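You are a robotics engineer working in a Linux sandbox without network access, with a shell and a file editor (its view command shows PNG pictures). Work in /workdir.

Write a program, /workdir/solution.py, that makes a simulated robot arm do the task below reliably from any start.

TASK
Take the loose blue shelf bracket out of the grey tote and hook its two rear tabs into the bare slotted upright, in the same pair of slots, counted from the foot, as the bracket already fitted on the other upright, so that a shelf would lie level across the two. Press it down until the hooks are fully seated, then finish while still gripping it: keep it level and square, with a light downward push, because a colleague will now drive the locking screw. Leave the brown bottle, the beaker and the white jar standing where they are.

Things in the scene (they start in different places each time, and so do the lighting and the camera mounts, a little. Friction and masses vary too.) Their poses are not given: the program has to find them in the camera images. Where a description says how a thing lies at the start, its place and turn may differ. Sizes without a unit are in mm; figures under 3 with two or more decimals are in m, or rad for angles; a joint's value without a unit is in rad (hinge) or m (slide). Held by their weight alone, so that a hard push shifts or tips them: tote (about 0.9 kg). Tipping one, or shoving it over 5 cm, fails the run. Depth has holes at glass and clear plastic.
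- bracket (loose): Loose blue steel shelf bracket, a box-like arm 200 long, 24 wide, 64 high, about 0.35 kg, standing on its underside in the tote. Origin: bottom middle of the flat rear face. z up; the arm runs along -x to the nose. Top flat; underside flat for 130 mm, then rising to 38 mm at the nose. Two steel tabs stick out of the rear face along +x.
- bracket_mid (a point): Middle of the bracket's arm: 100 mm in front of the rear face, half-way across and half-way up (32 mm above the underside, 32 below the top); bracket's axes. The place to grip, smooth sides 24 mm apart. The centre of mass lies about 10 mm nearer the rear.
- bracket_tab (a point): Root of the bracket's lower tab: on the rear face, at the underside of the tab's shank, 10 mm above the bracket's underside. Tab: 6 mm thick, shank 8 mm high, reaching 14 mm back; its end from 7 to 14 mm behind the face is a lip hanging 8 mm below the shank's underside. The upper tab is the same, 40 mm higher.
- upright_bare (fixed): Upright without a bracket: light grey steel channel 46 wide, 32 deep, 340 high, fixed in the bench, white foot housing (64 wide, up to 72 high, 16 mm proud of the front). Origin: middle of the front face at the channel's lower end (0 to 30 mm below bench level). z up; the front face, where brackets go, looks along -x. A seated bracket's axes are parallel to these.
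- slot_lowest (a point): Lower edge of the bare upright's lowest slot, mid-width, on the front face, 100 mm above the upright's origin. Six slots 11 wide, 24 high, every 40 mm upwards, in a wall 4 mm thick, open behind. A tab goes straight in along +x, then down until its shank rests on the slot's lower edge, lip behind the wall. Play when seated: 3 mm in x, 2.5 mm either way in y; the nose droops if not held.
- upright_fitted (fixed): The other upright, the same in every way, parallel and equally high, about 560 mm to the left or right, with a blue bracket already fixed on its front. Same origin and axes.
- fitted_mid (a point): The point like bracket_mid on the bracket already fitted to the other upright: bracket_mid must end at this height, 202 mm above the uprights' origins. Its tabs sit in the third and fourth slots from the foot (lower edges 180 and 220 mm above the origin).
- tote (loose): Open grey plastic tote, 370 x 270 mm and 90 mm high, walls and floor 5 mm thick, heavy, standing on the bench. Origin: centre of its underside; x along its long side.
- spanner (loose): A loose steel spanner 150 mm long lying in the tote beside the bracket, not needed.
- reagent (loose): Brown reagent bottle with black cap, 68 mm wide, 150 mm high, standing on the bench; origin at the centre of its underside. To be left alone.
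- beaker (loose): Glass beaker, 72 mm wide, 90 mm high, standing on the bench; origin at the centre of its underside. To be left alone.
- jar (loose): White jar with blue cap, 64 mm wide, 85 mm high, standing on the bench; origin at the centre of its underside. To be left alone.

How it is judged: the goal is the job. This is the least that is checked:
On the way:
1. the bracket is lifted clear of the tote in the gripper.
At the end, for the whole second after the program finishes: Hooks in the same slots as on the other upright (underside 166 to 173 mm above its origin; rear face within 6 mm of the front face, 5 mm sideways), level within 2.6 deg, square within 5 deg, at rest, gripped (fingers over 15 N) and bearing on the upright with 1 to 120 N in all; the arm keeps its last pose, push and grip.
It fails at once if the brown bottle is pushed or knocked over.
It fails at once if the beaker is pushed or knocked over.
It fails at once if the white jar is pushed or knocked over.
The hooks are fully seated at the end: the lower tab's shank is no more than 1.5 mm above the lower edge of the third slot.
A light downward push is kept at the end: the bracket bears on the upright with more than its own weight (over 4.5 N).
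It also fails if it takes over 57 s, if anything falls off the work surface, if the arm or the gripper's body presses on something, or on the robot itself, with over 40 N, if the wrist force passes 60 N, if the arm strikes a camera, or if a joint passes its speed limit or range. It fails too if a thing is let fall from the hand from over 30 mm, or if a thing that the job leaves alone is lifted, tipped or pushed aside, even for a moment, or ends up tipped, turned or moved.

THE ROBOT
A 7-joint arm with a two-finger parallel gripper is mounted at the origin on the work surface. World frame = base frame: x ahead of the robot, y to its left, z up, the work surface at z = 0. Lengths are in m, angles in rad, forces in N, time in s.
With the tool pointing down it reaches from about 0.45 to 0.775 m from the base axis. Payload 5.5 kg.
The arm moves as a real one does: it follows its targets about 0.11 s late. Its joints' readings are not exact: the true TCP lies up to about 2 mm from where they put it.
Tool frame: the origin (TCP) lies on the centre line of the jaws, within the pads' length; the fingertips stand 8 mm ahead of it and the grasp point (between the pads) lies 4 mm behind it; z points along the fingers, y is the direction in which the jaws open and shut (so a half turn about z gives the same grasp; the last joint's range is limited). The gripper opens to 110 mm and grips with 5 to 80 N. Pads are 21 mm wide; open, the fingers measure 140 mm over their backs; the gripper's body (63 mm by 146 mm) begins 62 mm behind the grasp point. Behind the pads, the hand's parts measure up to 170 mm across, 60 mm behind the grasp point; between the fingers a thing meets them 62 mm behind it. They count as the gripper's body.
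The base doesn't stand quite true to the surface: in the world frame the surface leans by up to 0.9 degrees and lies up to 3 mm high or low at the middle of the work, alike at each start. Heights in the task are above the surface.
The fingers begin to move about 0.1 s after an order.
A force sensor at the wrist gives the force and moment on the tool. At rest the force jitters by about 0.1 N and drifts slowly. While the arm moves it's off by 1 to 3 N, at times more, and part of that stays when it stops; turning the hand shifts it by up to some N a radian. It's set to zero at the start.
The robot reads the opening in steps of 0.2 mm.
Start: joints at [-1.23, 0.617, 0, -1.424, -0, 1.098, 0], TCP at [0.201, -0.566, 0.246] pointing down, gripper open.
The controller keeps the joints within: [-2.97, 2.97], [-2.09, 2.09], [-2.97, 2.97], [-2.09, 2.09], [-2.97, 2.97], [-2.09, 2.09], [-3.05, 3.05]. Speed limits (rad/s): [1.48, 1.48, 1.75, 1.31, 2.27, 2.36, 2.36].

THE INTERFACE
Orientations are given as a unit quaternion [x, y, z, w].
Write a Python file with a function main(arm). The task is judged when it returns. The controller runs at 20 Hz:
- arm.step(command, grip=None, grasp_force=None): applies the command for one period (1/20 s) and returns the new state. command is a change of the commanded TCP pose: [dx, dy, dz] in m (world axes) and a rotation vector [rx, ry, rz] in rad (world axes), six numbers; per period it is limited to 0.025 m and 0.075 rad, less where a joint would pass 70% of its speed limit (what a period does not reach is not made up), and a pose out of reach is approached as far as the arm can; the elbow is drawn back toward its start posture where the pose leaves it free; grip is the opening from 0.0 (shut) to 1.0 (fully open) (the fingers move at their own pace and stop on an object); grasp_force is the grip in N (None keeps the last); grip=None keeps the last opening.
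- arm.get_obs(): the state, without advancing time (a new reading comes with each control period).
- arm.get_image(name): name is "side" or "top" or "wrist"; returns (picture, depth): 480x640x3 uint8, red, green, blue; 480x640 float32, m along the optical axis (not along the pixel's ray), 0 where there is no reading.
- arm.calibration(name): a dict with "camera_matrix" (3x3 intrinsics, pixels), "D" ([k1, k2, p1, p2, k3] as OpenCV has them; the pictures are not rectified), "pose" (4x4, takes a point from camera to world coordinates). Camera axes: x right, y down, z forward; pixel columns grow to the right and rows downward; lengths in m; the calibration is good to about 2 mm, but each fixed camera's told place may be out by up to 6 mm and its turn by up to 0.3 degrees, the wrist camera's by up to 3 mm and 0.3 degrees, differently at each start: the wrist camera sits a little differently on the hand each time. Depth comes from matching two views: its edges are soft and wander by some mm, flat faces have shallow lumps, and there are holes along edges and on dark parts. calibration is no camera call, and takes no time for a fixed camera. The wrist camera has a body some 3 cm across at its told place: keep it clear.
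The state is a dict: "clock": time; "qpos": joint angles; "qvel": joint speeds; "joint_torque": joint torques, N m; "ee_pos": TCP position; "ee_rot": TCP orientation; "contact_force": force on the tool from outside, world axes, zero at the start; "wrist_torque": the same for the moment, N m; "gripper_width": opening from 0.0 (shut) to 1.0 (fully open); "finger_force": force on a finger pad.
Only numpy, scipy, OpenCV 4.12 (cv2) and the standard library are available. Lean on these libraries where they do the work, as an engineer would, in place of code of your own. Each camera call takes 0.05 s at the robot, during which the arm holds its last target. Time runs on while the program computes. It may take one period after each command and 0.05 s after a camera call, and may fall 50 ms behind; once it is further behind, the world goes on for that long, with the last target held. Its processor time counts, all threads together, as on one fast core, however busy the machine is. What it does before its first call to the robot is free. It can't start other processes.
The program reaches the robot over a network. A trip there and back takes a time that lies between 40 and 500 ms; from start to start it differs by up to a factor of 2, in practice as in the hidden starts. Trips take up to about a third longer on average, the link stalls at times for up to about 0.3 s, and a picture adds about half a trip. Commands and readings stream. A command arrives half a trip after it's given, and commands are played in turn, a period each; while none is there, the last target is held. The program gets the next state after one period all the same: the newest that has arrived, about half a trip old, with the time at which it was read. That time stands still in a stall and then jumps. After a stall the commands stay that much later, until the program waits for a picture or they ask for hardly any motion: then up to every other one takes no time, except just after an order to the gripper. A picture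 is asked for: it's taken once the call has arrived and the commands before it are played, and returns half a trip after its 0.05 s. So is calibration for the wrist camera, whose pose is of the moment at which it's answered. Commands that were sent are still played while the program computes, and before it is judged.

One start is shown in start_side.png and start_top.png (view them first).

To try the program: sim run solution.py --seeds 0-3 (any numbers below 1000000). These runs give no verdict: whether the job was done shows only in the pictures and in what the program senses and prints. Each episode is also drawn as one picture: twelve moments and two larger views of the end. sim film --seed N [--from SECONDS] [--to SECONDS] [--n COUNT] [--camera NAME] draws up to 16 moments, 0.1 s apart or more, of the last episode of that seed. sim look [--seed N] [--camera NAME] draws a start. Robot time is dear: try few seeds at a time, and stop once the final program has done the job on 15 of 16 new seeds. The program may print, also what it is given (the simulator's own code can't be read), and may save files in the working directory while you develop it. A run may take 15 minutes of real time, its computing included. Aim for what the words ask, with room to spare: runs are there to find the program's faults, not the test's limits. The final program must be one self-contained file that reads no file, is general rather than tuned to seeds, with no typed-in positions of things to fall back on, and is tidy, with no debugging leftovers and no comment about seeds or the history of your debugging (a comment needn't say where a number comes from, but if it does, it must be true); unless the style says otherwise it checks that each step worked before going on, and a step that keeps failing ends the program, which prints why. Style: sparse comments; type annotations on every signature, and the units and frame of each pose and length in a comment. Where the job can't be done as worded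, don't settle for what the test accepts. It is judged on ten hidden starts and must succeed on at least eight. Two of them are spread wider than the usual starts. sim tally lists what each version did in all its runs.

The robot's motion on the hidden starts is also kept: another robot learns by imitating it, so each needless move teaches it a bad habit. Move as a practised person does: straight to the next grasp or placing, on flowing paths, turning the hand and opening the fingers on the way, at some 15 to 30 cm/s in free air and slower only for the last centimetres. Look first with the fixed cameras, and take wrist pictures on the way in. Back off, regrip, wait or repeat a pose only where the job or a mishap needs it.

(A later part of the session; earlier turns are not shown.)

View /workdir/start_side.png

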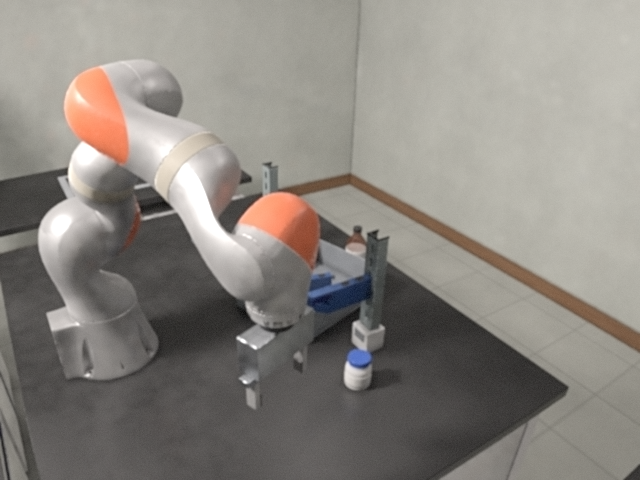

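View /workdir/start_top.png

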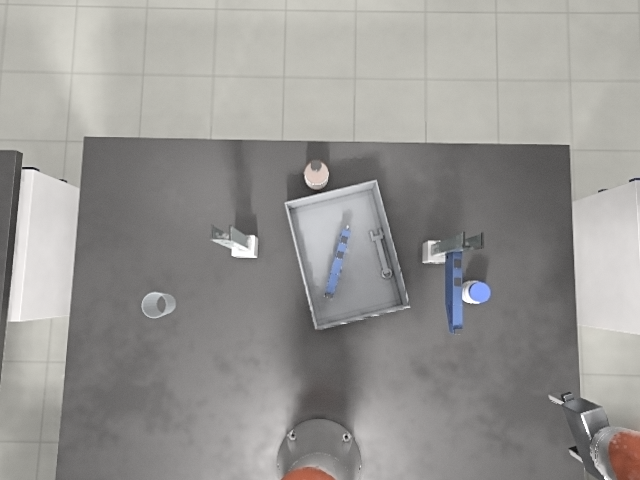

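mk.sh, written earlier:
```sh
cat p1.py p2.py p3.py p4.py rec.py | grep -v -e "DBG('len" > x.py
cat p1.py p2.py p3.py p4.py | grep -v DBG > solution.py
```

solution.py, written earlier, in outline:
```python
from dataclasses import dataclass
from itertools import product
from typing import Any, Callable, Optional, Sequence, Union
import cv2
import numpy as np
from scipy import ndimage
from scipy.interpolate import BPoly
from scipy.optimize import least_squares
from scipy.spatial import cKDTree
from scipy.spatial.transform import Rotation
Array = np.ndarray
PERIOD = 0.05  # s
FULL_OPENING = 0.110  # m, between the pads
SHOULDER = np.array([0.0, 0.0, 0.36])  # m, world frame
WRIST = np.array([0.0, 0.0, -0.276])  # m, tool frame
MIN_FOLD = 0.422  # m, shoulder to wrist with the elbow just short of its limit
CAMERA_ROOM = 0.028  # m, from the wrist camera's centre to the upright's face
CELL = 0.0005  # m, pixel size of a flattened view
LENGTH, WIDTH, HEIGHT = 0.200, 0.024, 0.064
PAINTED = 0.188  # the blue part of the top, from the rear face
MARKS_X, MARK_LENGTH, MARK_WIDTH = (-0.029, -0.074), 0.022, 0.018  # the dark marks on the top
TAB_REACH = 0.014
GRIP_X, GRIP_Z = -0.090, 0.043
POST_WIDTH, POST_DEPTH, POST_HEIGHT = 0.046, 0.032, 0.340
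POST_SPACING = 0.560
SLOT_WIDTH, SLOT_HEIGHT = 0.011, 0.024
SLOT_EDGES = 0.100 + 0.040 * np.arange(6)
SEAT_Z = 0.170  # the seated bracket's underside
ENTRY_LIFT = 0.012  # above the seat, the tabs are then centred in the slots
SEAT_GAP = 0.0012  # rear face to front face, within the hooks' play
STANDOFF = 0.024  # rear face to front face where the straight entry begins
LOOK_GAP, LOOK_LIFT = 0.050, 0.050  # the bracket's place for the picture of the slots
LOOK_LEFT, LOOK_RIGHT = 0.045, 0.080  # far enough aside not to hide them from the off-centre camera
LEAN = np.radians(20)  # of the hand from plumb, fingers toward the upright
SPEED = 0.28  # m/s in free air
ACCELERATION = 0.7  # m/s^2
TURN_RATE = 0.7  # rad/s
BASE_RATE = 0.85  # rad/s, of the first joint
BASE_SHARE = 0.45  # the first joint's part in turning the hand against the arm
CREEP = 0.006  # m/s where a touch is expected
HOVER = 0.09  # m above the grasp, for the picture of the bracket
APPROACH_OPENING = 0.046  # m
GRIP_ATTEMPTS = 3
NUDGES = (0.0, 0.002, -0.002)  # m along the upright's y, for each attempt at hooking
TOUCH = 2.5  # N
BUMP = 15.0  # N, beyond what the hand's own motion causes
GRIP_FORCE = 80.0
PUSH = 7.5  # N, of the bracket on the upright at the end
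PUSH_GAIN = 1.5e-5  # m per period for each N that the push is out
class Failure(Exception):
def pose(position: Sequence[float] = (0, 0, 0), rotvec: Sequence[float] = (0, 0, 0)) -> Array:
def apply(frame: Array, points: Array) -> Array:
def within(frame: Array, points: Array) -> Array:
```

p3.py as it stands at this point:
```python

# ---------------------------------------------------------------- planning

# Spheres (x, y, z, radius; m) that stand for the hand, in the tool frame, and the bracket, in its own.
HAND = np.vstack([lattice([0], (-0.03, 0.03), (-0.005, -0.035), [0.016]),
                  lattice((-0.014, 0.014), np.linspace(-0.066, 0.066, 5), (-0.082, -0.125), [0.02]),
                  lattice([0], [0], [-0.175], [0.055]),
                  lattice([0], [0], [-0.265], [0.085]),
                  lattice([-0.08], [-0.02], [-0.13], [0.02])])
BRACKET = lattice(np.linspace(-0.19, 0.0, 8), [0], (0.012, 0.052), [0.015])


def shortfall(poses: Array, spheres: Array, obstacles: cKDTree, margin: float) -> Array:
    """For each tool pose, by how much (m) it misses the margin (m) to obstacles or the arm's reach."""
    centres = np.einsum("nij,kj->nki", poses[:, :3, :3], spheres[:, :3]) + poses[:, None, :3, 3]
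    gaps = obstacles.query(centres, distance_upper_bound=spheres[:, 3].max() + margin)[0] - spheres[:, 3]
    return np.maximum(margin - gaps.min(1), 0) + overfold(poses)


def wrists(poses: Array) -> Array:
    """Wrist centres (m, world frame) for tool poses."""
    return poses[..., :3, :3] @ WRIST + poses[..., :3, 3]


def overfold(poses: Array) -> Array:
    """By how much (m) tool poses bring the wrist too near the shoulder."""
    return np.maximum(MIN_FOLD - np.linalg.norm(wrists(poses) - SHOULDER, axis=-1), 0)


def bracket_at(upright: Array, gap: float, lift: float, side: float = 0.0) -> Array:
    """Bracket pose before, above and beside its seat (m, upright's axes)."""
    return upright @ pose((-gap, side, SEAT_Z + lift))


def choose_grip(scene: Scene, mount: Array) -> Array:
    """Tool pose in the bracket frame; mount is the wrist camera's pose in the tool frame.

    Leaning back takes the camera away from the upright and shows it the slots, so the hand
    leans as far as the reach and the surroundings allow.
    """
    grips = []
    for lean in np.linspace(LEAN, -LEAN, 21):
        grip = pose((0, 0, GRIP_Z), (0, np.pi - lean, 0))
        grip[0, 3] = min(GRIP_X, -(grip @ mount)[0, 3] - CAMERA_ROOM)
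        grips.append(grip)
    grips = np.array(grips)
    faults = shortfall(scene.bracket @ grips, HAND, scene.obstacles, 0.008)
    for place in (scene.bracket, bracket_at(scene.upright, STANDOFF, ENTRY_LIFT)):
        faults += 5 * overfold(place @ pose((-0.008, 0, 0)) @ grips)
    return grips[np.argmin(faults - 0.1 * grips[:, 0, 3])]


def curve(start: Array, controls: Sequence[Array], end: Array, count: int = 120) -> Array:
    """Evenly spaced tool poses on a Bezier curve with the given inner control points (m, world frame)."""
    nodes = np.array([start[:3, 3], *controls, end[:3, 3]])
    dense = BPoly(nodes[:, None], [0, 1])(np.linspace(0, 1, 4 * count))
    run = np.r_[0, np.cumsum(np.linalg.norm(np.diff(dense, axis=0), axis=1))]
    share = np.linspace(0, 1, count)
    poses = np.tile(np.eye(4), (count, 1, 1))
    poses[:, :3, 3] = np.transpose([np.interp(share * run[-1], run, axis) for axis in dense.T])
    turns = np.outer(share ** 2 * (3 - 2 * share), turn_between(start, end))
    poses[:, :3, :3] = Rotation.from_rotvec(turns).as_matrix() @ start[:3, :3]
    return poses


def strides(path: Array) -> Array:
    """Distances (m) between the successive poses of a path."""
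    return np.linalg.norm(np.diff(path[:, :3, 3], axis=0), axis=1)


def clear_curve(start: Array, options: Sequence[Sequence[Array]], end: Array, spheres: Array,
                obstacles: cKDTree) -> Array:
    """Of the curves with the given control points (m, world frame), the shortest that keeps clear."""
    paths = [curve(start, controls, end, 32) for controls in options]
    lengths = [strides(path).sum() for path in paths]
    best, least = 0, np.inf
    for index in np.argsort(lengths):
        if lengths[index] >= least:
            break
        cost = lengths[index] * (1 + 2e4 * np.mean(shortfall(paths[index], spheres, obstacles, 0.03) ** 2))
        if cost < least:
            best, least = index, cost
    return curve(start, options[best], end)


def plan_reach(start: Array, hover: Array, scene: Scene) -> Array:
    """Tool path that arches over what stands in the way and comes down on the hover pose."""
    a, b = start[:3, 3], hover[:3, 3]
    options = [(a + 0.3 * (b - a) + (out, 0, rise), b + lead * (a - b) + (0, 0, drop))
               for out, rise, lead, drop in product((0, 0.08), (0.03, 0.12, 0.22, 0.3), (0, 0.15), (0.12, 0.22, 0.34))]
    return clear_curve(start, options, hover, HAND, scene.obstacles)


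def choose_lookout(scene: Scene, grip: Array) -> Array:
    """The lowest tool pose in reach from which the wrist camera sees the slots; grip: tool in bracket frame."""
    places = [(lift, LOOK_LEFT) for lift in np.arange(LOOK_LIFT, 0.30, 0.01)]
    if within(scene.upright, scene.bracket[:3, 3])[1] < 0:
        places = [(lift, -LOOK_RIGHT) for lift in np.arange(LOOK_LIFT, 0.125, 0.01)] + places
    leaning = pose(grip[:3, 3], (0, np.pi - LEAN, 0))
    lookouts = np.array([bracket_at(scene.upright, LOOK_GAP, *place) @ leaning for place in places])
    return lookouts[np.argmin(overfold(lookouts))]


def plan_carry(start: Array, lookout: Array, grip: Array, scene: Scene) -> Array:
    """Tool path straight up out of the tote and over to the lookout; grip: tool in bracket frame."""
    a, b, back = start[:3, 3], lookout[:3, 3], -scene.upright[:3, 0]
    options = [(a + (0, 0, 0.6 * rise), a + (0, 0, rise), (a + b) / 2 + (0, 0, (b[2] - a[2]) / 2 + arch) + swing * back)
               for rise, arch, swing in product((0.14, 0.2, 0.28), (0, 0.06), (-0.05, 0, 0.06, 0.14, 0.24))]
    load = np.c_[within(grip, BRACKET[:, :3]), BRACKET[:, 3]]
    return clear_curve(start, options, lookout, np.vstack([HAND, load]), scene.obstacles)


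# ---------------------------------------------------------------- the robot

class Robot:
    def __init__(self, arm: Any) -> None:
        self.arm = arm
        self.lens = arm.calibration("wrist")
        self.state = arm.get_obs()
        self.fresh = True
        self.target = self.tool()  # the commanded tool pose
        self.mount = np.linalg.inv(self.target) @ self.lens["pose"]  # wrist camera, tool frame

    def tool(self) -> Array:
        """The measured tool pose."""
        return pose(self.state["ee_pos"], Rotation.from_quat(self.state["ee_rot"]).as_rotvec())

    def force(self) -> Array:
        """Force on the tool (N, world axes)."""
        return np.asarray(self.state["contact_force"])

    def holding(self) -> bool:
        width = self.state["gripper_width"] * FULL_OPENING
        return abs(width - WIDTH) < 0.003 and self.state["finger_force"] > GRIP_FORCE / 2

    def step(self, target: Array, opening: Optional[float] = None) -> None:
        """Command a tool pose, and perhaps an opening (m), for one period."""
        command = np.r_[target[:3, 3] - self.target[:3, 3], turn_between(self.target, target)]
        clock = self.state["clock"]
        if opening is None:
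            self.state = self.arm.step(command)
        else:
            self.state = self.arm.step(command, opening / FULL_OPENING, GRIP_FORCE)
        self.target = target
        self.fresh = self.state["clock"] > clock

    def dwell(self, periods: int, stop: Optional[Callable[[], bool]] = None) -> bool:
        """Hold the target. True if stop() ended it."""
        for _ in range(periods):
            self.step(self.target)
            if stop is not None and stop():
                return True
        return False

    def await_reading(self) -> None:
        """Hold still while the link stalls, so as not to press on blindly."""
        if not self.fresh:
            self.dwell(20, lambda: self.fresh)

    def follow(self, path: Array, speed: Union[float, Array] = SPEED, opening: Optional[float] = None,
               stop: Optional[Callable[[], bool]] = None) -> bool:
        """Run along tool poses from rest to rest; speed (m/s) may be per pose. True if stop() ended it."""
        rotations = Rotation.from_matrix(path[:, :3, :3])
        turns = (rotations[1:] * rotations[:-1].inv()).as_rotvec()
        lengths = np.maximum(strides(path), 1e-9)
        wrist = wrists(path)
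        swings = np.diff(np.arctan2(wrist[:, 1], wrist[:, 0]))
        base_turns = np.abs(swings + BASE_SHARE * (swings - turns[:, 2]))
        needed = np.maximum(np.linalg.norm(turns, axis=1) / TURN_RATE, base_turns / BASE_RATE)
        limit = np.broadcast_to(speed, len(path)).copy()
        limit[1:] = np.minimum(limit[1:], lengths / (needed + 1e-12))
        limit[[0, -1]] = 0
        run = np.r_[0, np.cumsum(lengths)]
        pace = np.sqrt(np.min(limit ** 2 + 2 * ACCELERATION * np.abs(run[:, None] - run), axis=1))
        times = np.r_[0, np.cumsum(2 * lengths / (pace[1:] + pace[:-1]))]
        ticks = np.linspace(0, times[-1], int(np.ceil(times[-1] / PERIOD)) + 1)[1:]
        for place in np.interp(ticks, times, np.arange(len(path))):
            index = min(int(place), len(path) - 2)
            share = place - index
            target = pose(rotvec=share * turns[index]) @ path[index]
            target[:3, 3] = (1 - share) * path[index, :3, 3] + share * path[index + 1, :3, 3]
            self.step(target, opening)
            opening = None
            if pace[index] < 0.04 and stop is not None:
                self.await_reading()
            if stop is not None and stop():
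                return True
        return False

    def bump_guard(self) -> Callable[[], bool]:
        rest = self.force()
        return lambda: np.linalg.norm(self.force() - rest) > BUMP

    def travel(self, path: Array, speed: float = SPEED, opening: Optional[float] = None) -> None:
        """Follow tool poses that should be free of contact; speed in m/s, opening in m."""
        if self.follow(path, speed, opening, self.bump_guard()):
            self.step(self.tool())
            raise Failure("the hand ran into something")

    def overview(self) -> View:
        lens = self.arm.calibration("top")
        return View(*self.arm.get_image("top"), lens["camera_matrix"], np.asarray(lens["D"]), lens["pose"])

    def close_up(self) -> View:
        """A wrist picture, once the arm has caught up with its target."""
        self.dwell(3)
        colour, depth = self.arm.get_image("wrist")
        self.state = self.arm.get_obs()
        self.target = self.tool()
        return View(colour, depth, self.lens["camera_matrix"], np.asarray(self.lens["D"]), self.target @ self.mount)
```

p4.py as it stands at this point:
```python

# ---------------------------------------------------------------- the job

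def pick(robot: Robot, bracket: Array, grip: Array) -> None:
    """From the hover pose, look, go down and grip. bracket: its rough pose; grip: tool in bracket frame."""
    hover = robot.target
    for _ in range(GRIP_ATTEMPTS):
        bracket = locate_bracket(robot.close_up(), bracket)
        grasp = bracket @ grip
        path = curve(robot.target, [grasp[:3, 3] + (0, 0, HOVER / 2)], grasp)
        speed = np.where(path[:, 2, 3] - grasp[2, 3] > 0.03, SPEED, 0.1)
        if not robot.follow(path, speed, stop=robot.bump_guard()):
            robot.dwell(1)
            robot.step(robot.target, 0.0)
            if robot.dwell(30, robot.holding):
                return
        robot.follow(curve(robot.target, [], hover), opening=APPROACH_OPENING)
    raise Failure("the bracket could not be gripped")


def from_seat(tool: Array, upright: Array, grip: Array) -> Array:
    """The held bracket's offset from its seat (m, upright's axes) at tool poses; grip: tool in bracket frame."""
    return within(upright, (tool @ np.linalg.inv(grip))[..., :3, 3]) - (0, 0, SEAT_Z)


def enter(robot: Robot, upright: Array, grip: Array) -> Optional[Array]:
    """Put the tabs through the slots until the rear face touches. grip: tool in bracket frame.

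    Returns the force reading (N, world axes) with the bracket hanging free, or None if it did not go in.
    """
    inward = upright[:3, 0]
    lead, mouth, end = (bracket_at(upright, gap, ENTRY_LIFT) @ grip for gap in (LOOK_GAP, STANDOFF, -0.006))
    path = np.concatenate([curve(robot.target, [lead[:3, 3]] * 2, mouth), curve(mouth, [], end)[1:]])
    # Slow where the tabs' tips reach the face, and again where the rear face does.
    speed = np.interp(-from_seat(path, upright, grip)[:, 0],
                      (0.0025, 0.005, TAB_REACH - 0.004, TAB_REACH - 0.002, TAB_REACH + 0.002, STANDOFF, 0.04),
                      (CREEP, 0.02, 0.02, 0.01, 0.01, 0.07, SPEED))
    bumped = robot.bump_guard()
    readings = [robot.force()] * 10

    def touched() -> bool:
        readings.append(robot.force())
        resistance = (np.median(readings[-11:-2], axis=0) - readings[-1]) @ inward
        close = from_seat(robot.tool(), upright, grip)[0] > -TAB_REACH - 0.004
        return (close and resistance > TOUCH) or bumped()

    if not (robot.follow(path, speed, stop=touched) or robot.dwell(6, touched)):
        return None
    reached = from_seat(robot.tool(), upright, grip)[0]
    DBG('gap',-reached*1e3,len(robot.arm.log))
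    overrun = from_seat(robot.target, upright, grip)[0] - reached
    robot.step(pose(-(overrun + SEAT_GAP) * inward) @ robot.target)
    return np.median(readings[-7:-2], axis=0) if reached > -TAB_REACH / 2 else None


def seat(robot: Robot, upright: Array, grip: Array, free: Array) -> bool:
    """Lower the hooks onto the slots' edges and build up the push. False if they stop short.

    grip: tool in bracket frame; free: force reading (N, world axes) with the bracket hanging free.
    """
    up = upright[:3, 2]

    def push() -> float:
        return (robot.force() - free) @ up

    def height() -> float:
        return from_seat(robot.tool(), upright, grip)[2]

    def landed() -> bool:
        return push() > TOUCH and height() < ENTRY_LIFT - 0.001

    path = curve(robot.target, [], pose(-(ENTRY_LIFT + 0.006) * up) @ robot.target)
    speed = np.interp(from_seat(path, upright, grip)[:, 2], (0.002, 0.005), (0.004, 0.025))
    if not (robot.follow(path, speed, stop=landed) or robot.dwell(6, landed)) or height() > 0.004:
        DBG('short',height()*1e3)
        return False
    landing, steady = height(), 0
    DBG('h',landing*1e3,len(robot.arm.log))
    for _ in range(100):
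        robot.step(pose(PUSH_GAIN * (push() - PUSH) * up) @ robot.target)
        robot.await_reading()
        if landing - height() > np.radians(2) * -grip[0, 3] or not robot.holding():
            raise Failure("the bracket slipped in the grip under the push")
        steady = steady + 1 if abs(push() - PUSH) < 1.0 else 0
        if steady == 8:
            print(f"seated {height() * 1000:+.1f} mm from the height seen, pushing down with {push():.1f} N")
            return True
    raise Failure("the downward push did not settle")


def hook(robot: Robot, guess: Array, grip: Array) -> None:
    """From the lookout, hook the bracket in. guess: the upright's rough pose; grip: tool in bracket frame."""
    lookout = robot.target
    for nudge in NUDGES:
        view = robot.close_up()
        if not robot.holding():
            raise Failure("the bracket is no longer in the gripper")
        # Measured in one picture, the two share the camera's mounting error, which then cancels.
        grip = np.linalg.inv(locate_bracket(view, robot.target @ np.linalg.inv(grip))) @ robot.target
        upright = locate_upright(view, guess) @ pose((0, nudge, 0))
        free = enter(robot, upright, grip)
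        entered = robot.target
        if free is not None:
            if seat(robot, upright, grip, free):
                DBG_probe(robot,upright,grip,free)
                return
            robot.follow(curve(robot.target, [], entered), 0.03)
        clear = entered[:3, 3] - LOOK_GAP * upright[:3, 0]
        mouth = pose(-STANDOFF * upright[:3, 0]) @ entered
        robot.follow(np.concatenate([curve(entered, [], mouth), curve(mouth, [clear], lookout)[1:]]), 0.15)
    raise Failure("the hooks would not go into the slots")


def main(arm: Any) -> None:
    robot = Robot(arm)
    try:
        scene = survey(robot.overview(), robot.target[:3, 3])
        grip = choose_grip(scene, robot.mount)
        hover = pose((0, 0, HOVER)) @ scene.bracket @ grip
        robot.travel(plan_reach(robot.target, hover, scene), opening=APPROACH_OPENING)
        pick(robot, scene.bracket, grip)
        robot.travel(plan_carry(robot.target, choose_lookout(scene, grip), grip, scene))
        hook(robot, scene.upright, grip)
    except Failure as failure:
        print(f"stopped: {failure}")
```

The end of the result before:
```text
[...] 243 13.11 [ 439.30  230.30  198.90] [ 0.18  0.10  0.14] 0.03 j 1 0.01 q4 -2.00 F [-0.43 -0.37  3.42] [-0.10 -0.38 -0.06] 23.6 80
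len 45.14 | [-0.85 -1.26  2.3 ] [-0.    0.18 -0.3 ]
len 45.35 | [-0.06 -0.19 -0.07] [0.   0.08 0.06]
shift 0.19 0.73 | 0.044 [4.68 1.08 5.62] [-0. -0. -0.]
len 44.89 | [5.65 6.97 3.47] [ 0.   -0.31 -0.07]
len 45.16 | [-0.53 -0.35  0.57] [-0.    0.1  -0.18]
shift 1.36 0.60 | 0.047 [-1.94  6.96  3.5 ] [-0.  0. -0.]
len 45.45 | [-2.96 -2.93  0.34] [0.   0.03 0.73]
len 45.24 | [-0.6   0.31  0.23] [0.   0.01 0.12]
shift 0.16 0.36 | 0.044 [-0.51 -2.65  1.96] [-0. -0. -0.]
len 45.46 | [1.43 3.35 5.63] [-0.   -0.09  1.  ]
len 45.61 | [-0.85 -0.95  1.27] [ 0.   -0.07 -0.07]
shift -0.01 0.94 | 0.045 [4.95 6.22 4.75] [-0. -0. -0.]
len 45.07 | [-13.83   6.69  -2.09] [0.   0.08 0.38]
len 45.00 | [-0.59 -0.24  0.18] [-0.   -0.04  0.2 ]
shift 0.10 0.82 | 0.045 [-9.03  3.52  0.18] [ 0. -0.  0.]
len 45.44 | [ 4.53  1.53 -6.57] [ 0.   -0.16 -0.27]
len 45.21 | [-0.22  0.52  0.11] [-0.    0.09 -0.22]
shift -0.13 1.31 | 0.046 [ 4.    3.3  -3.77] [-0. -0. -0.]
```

```bash
cd /workdir; python3 - <<'E'
s=open('p3.py').read()
s=s.replace('''    """For each tool pose, by how much (m) it misses the margin (m) to obstacles or the arm's reach."""''','''    """For each tool pose, by how much (m) it misses the margin (m) to obstacles or, weighted, the reach."""''')
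s=s.replace("0) + overfold(poses)","0) + 6 * overfold(poses)").replace("faults += 5 *","faults += 6 *")
s=s.replace('''    options = [(a + (0, 0, 0.6 * rise), a + (0, 0, rise), (a + b) / 2 + (0, 0, (b[2] - a[2]) / 2 + arch) + swing * back)
               for rise, arch, swing in product((0.14, 0.2, 0.28), (0, 0.06), (-0.05, 0, 0.06, 0.14, 0.24))]''',
'''    midway = np.r_[(a[:2] + b[:2]) / 2, b[2]]
    options = [(a + (0, 0, 0.6 * rise), a + (0, 0, rise), midway + (0, 0, arch) + swing * back)
               for rise, arch, swing in product((0.14, 0.2, 0.3), (0, 0.06, 0.14), (-0.1, -0.04, 0, 0.06, 0.14, 0.24))]''')
s=s.replace('''
# ---------------------------------------------------------------- the robot''','''
def plan_entry(start: Array, upright: Array, grip: Array) -> Array:
    """Tool path that sweeps in before the slots, then runs straight past the seat; grip: tool in bracket frame."""
    mouth, end = (bracket_at(upright, gap, ENTRY_LIFT) @ grip for gap in (STANDOFF, -0.006))
    for gap in np.linspace(LOOK_GAP, STANDOFF + 0.006, 3):
        lead = (bracket_at(upright, gap, ENTRY_LIFT) @ grip)[:3, 3]
        sweep = curve(start, [(start[:3, 3] + lead) / 2, lead], mouth)
        if not overfold(sweep).any():
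            break
    return np.concatenate([sweep, curve(mouth, [], end)[1:]])


# ---------------------------------------------------------------- the robot''')
s=s.replace('''        limit[[0, -1]] = 0
''','''        headings = np.diff(path[:, :3, 3], axis=0) / lengths[:, None]
        bends = np.linalg.norm(np.diff(headings, axis=0), axis=1) * 2 / (lengths[1:] + lengths[:-1])
        limit[1:-1] = np.minimum(limit[1:-1], np.sqrt(2 * ACCELERATION / (bends + 1e-9)))
        limit[[0, -1]] = 0
''')
open('p3.py','w').write(s)
s=open('p4.py').read()
a=s.index("    lead, mouth, end");b=s.index("    # Slow where")
s=s[:a]+"    path = plan_entry(robot.target, upright, grip)\n"+s[b:]
s=s.replace("(0.0025, 0.005, TAB_REACH - 0.004, TAB_REACH - 0.002, TAB_REACH + 0.002,","(0.003, 0.005, TAB_REACH - 0.003, TAB_REACH - 0.001, TAB_REACH + 0.003,")
open('p4.py','w').write(s)
E
sh mk.sh; cat > t4.py <<'E'
from solution import *
import pickle,glob,time
np.set_printoptions(precision=0,suppress=True,linewidth=200)
TT=lambda o:pose(o['ee_pos'],Rotation.from_quat(o['ee_rot']).as_rotvec())
log,im,cal=pickle.load(open('data/run_0.47055.pkl','rb'));w,o=cal['wrist'];T=TT(o);M=np.linalg.inv(T)@w['pose']
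print([(round(float(o['qpos'][3]),3),round(float(np.linalg.norm(wrists(TT(o))-SHOULDER)),4)) for _,o in log[80:160:10]])
rng=np.random.default_rng(0);u=rng.uniform
post=lattice((0,.016,.032),np.linspace(-.023,.023,5),np.linspace(0,.34,35))
fit=lattice(np.linspace(-.2,0,21),(-.012,.012),(.234,))
tote=np.vstack([lattice(np.linspace(-.185,.185,38),(-.133,.133),(.06,.09)),lattice((-.183,.183),np.linspace(-.135,.135,28),(.06,.09))])
def gap(p,sp,t):
    c=np.einsum("nij,kj->nki",p[:,:3,:3],sp[:,:3])+p[:,None,:3,3];return (t.query(c)[0]-sp[:,3]).min()
n=0;ts=[]
while n<400:
    C=pose((u(.5,.7),u(-.09,.09),u(-.03,0)),(0,0,u(-.2,.2)));sg=rng.choice([-1,1]);U=C@pose((0,.28*sg,0));F=C@pose((0,-.28*sg,0))
    O=pose((u(.46,.64),u(-.12,.12),0),(0,0,u(-.6,.6)));B=O@pose((u(-.04,.04),u(-.02,.07),.005),(0,0,u(-.45,.45)))@pose((.1,0,0))
    tp=apply(O,tote);ps=np.vstack([apply(U,post),apply(F,post)])
    if cKDTree(ps).query(tp)[0].min()<.03 or (abs(within(O,ps)[:,:2])<(.185,.135)).all(1).any():continue
    n+=1;s=Scene(B,U,cKDTree(np.vstack([tp,ps,apply(F,fit)])));t=time.time()
    g=choose_grip(s,M);p=plan_reach(T,pose((0,0,HOVER))@B@g,s);L=choose_lookout(s,g);q=plan_carry(B@g,L,g,s);e=plan_entry(L,U,g);ts.append(time.time()-t)
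    load=np.c_[within(g,BRACKET[:,:3]),BRACKET[:,3]]
    of=np.array([overfold(x).max() for x in(p,q,e)])*1e3
    gp=np.array([gap(p,HAND,s.obstacles),gap(q[:1],HAND,s.obstacles),gap(q[20:],np.vstack([HAND,load]),s.obstacles),gap(e[:-24],HAND,s.obstacles)])*1e3
    if of.max()>6 or (gp<(15,3,14,5)).any(): print(n,'B',(B@pose((-.1,0,0)))[:2,3]*1e3,round(np.degrees(np.arctan2(B[1,0],B[0,0]))),'U',U[:2,3]*1e3,'F',F[:2,3]*1e3,'lean',round(np.degrees(np.arcsin(g[0,2]))),'Lz',round(L[2,3]*1e3),'fold',of,'gap',gp)
print(np.mean(ts),max(ts))
E
python3 t4.py
```

```text
[(-1.996, 0.4445), (-1.996, 0.4445), (-2.006, 0.441), (-2.011, 0.4397), (-2.059, 0.423), (-2.09, 0.4121), (-2.056, 0.4239), (-2.034, 0.4315)]
30 B [659.  64.] -12 U [450. 272.] F [ 555. -278.] lean -4 Lz 378 fold [ 0.  0. 12.] gap [62. 28. 29.  9.]
46 B [635.   2.] -23 U [519. 210.] F [ 486. -349.] lean 10 Lz 258 fold [0. 1. 2.] gap [50. 17.  3. 23.]
53 B [605. -34.] 22 U [481. 231.] F [ 557. -324.] lean 0 Lz 367 fold [ 0.  0. 11.] gap [42. 42. 30. 12.]
76 B [511. -14.] 45 U [502. 272.] F [ 548. -286.] lean 14 Lz 256 fold [0. 0. 0.] gap [35. 45.  1. 34.]
83 B [523.  91.] 6 U [ 458. -242.] F [549. 310.] lean -6 Lz 443 fold [ 0.  0. 16.] gap [34. 47. 45.  9.]
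86 B [605. -42.] -5 U [494. 199.] F [ 511. -360.] lean -2 Lz 364 fold [ 0.  0. 12.] gap [30. 20. 41. 11.]
91 B [609. -16.] -8 U [463. 325.] F [ 540. -230.] lean 14 Lz 262 fold [0. 0. 0.] gap [28. 54.  5. 34.]
137 B [599.  24.] 9 U [478. 309.] F [ 554. -245.] lean 12 Lz 241 fold [0. 0. 0.] gap [41. 21.  2. 28.]
146 B [509.  56.] 9 U [ 498. -197.] F [582. 357.] lean -2 Lz 424 fold [ 0.  0. 17.] gap [42. 42. 65. 11.]
152 B [514.  37.] 6 U [ 493. -237.] F [571. 317.] lean 4 Lz 399 fold [ 0.  0. 10.] gap [28. 39. 54. 15.]
178 B [508.  82.] -2 U [ 489. -247.] F [563. 308.] lean 4 Lz 400 fold [ 0.  0. 10.] gap [48. 20. 42. 15.]
180 B [600.  11.] -13 U [ 500. -241.] F [589. 312.] lean 6 Lz 383 fold [ 0.  0. 13.] gap [28. 18. 44. 16.]
188 B [526.  35.] 15 U [522. 249.] F [ 531. -311.] lean 14 Lz 236 fold [0. 0. 0.] gap [26. 36. 11. 34.]
237 B [619.  61.] 38 U [484. 296.] F [ 561. -259.] lean 12 Lz 258 fold [0. 0. 1.] gap [45. 41. -9. 28.]
267 B [613. -61.] 7 U [470. 234.] F [ 559. -319.] lean -4 Lz 387 fold [ 0.  0. 14.] gap [43. 45. 41.  9.]
290 B [556. -26.] -28 U [ 500. -273.] F [536. 286.] lean 14 Lz 346 fold [0. 0. 6.] gap [32. 48. 34. 34.]
291 B [468.  29.] -5 U [553. 204.] F [ 580. -356.] lean 10 Lz 252 fold [1. 0. 0.] gap [32. 52. 13. 23.]
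301 B [581.  51.] 37 U [516. 295.] F [ 603. -258.] lean 16 Lz 239 fold [0. 0. 0.] gap [56. 27.  8. 39.]
317 B [516. -25.] 22 U [528. 259.] F [ 607. -295.] lean 14 Lz 249 fold [0. 0. 1.] gap [38. 51. 10. 34.]
347 B [553.  34.] 47 U [478. 311.] F [ 531. -247.] lean 14 Lz 240 fold [0. 0. 0.] gap [37. 49.  5. 34.]
355 B [524.  28.] -39 U [ 482. -218.] F [552. 338.] lean -2 Lz 432 fold [ 0.  0. 14.] gap [31. 48. 40. 11.]
368 B [574.   9.] -20 U [478. 187.] F [ 566. -366.] lean -12 Lz 427 fold [ 0.  0. 20.] gap [34. 29. 36.  8.]
390 B [460.   9.] 0 U [ 509. -224.] F [574. 333.] lean 8 Lz 377 fold [0. 0. 9.] gap [33. 37. 43. 18.]
0.05218704521656036 0.2110903263092041
```

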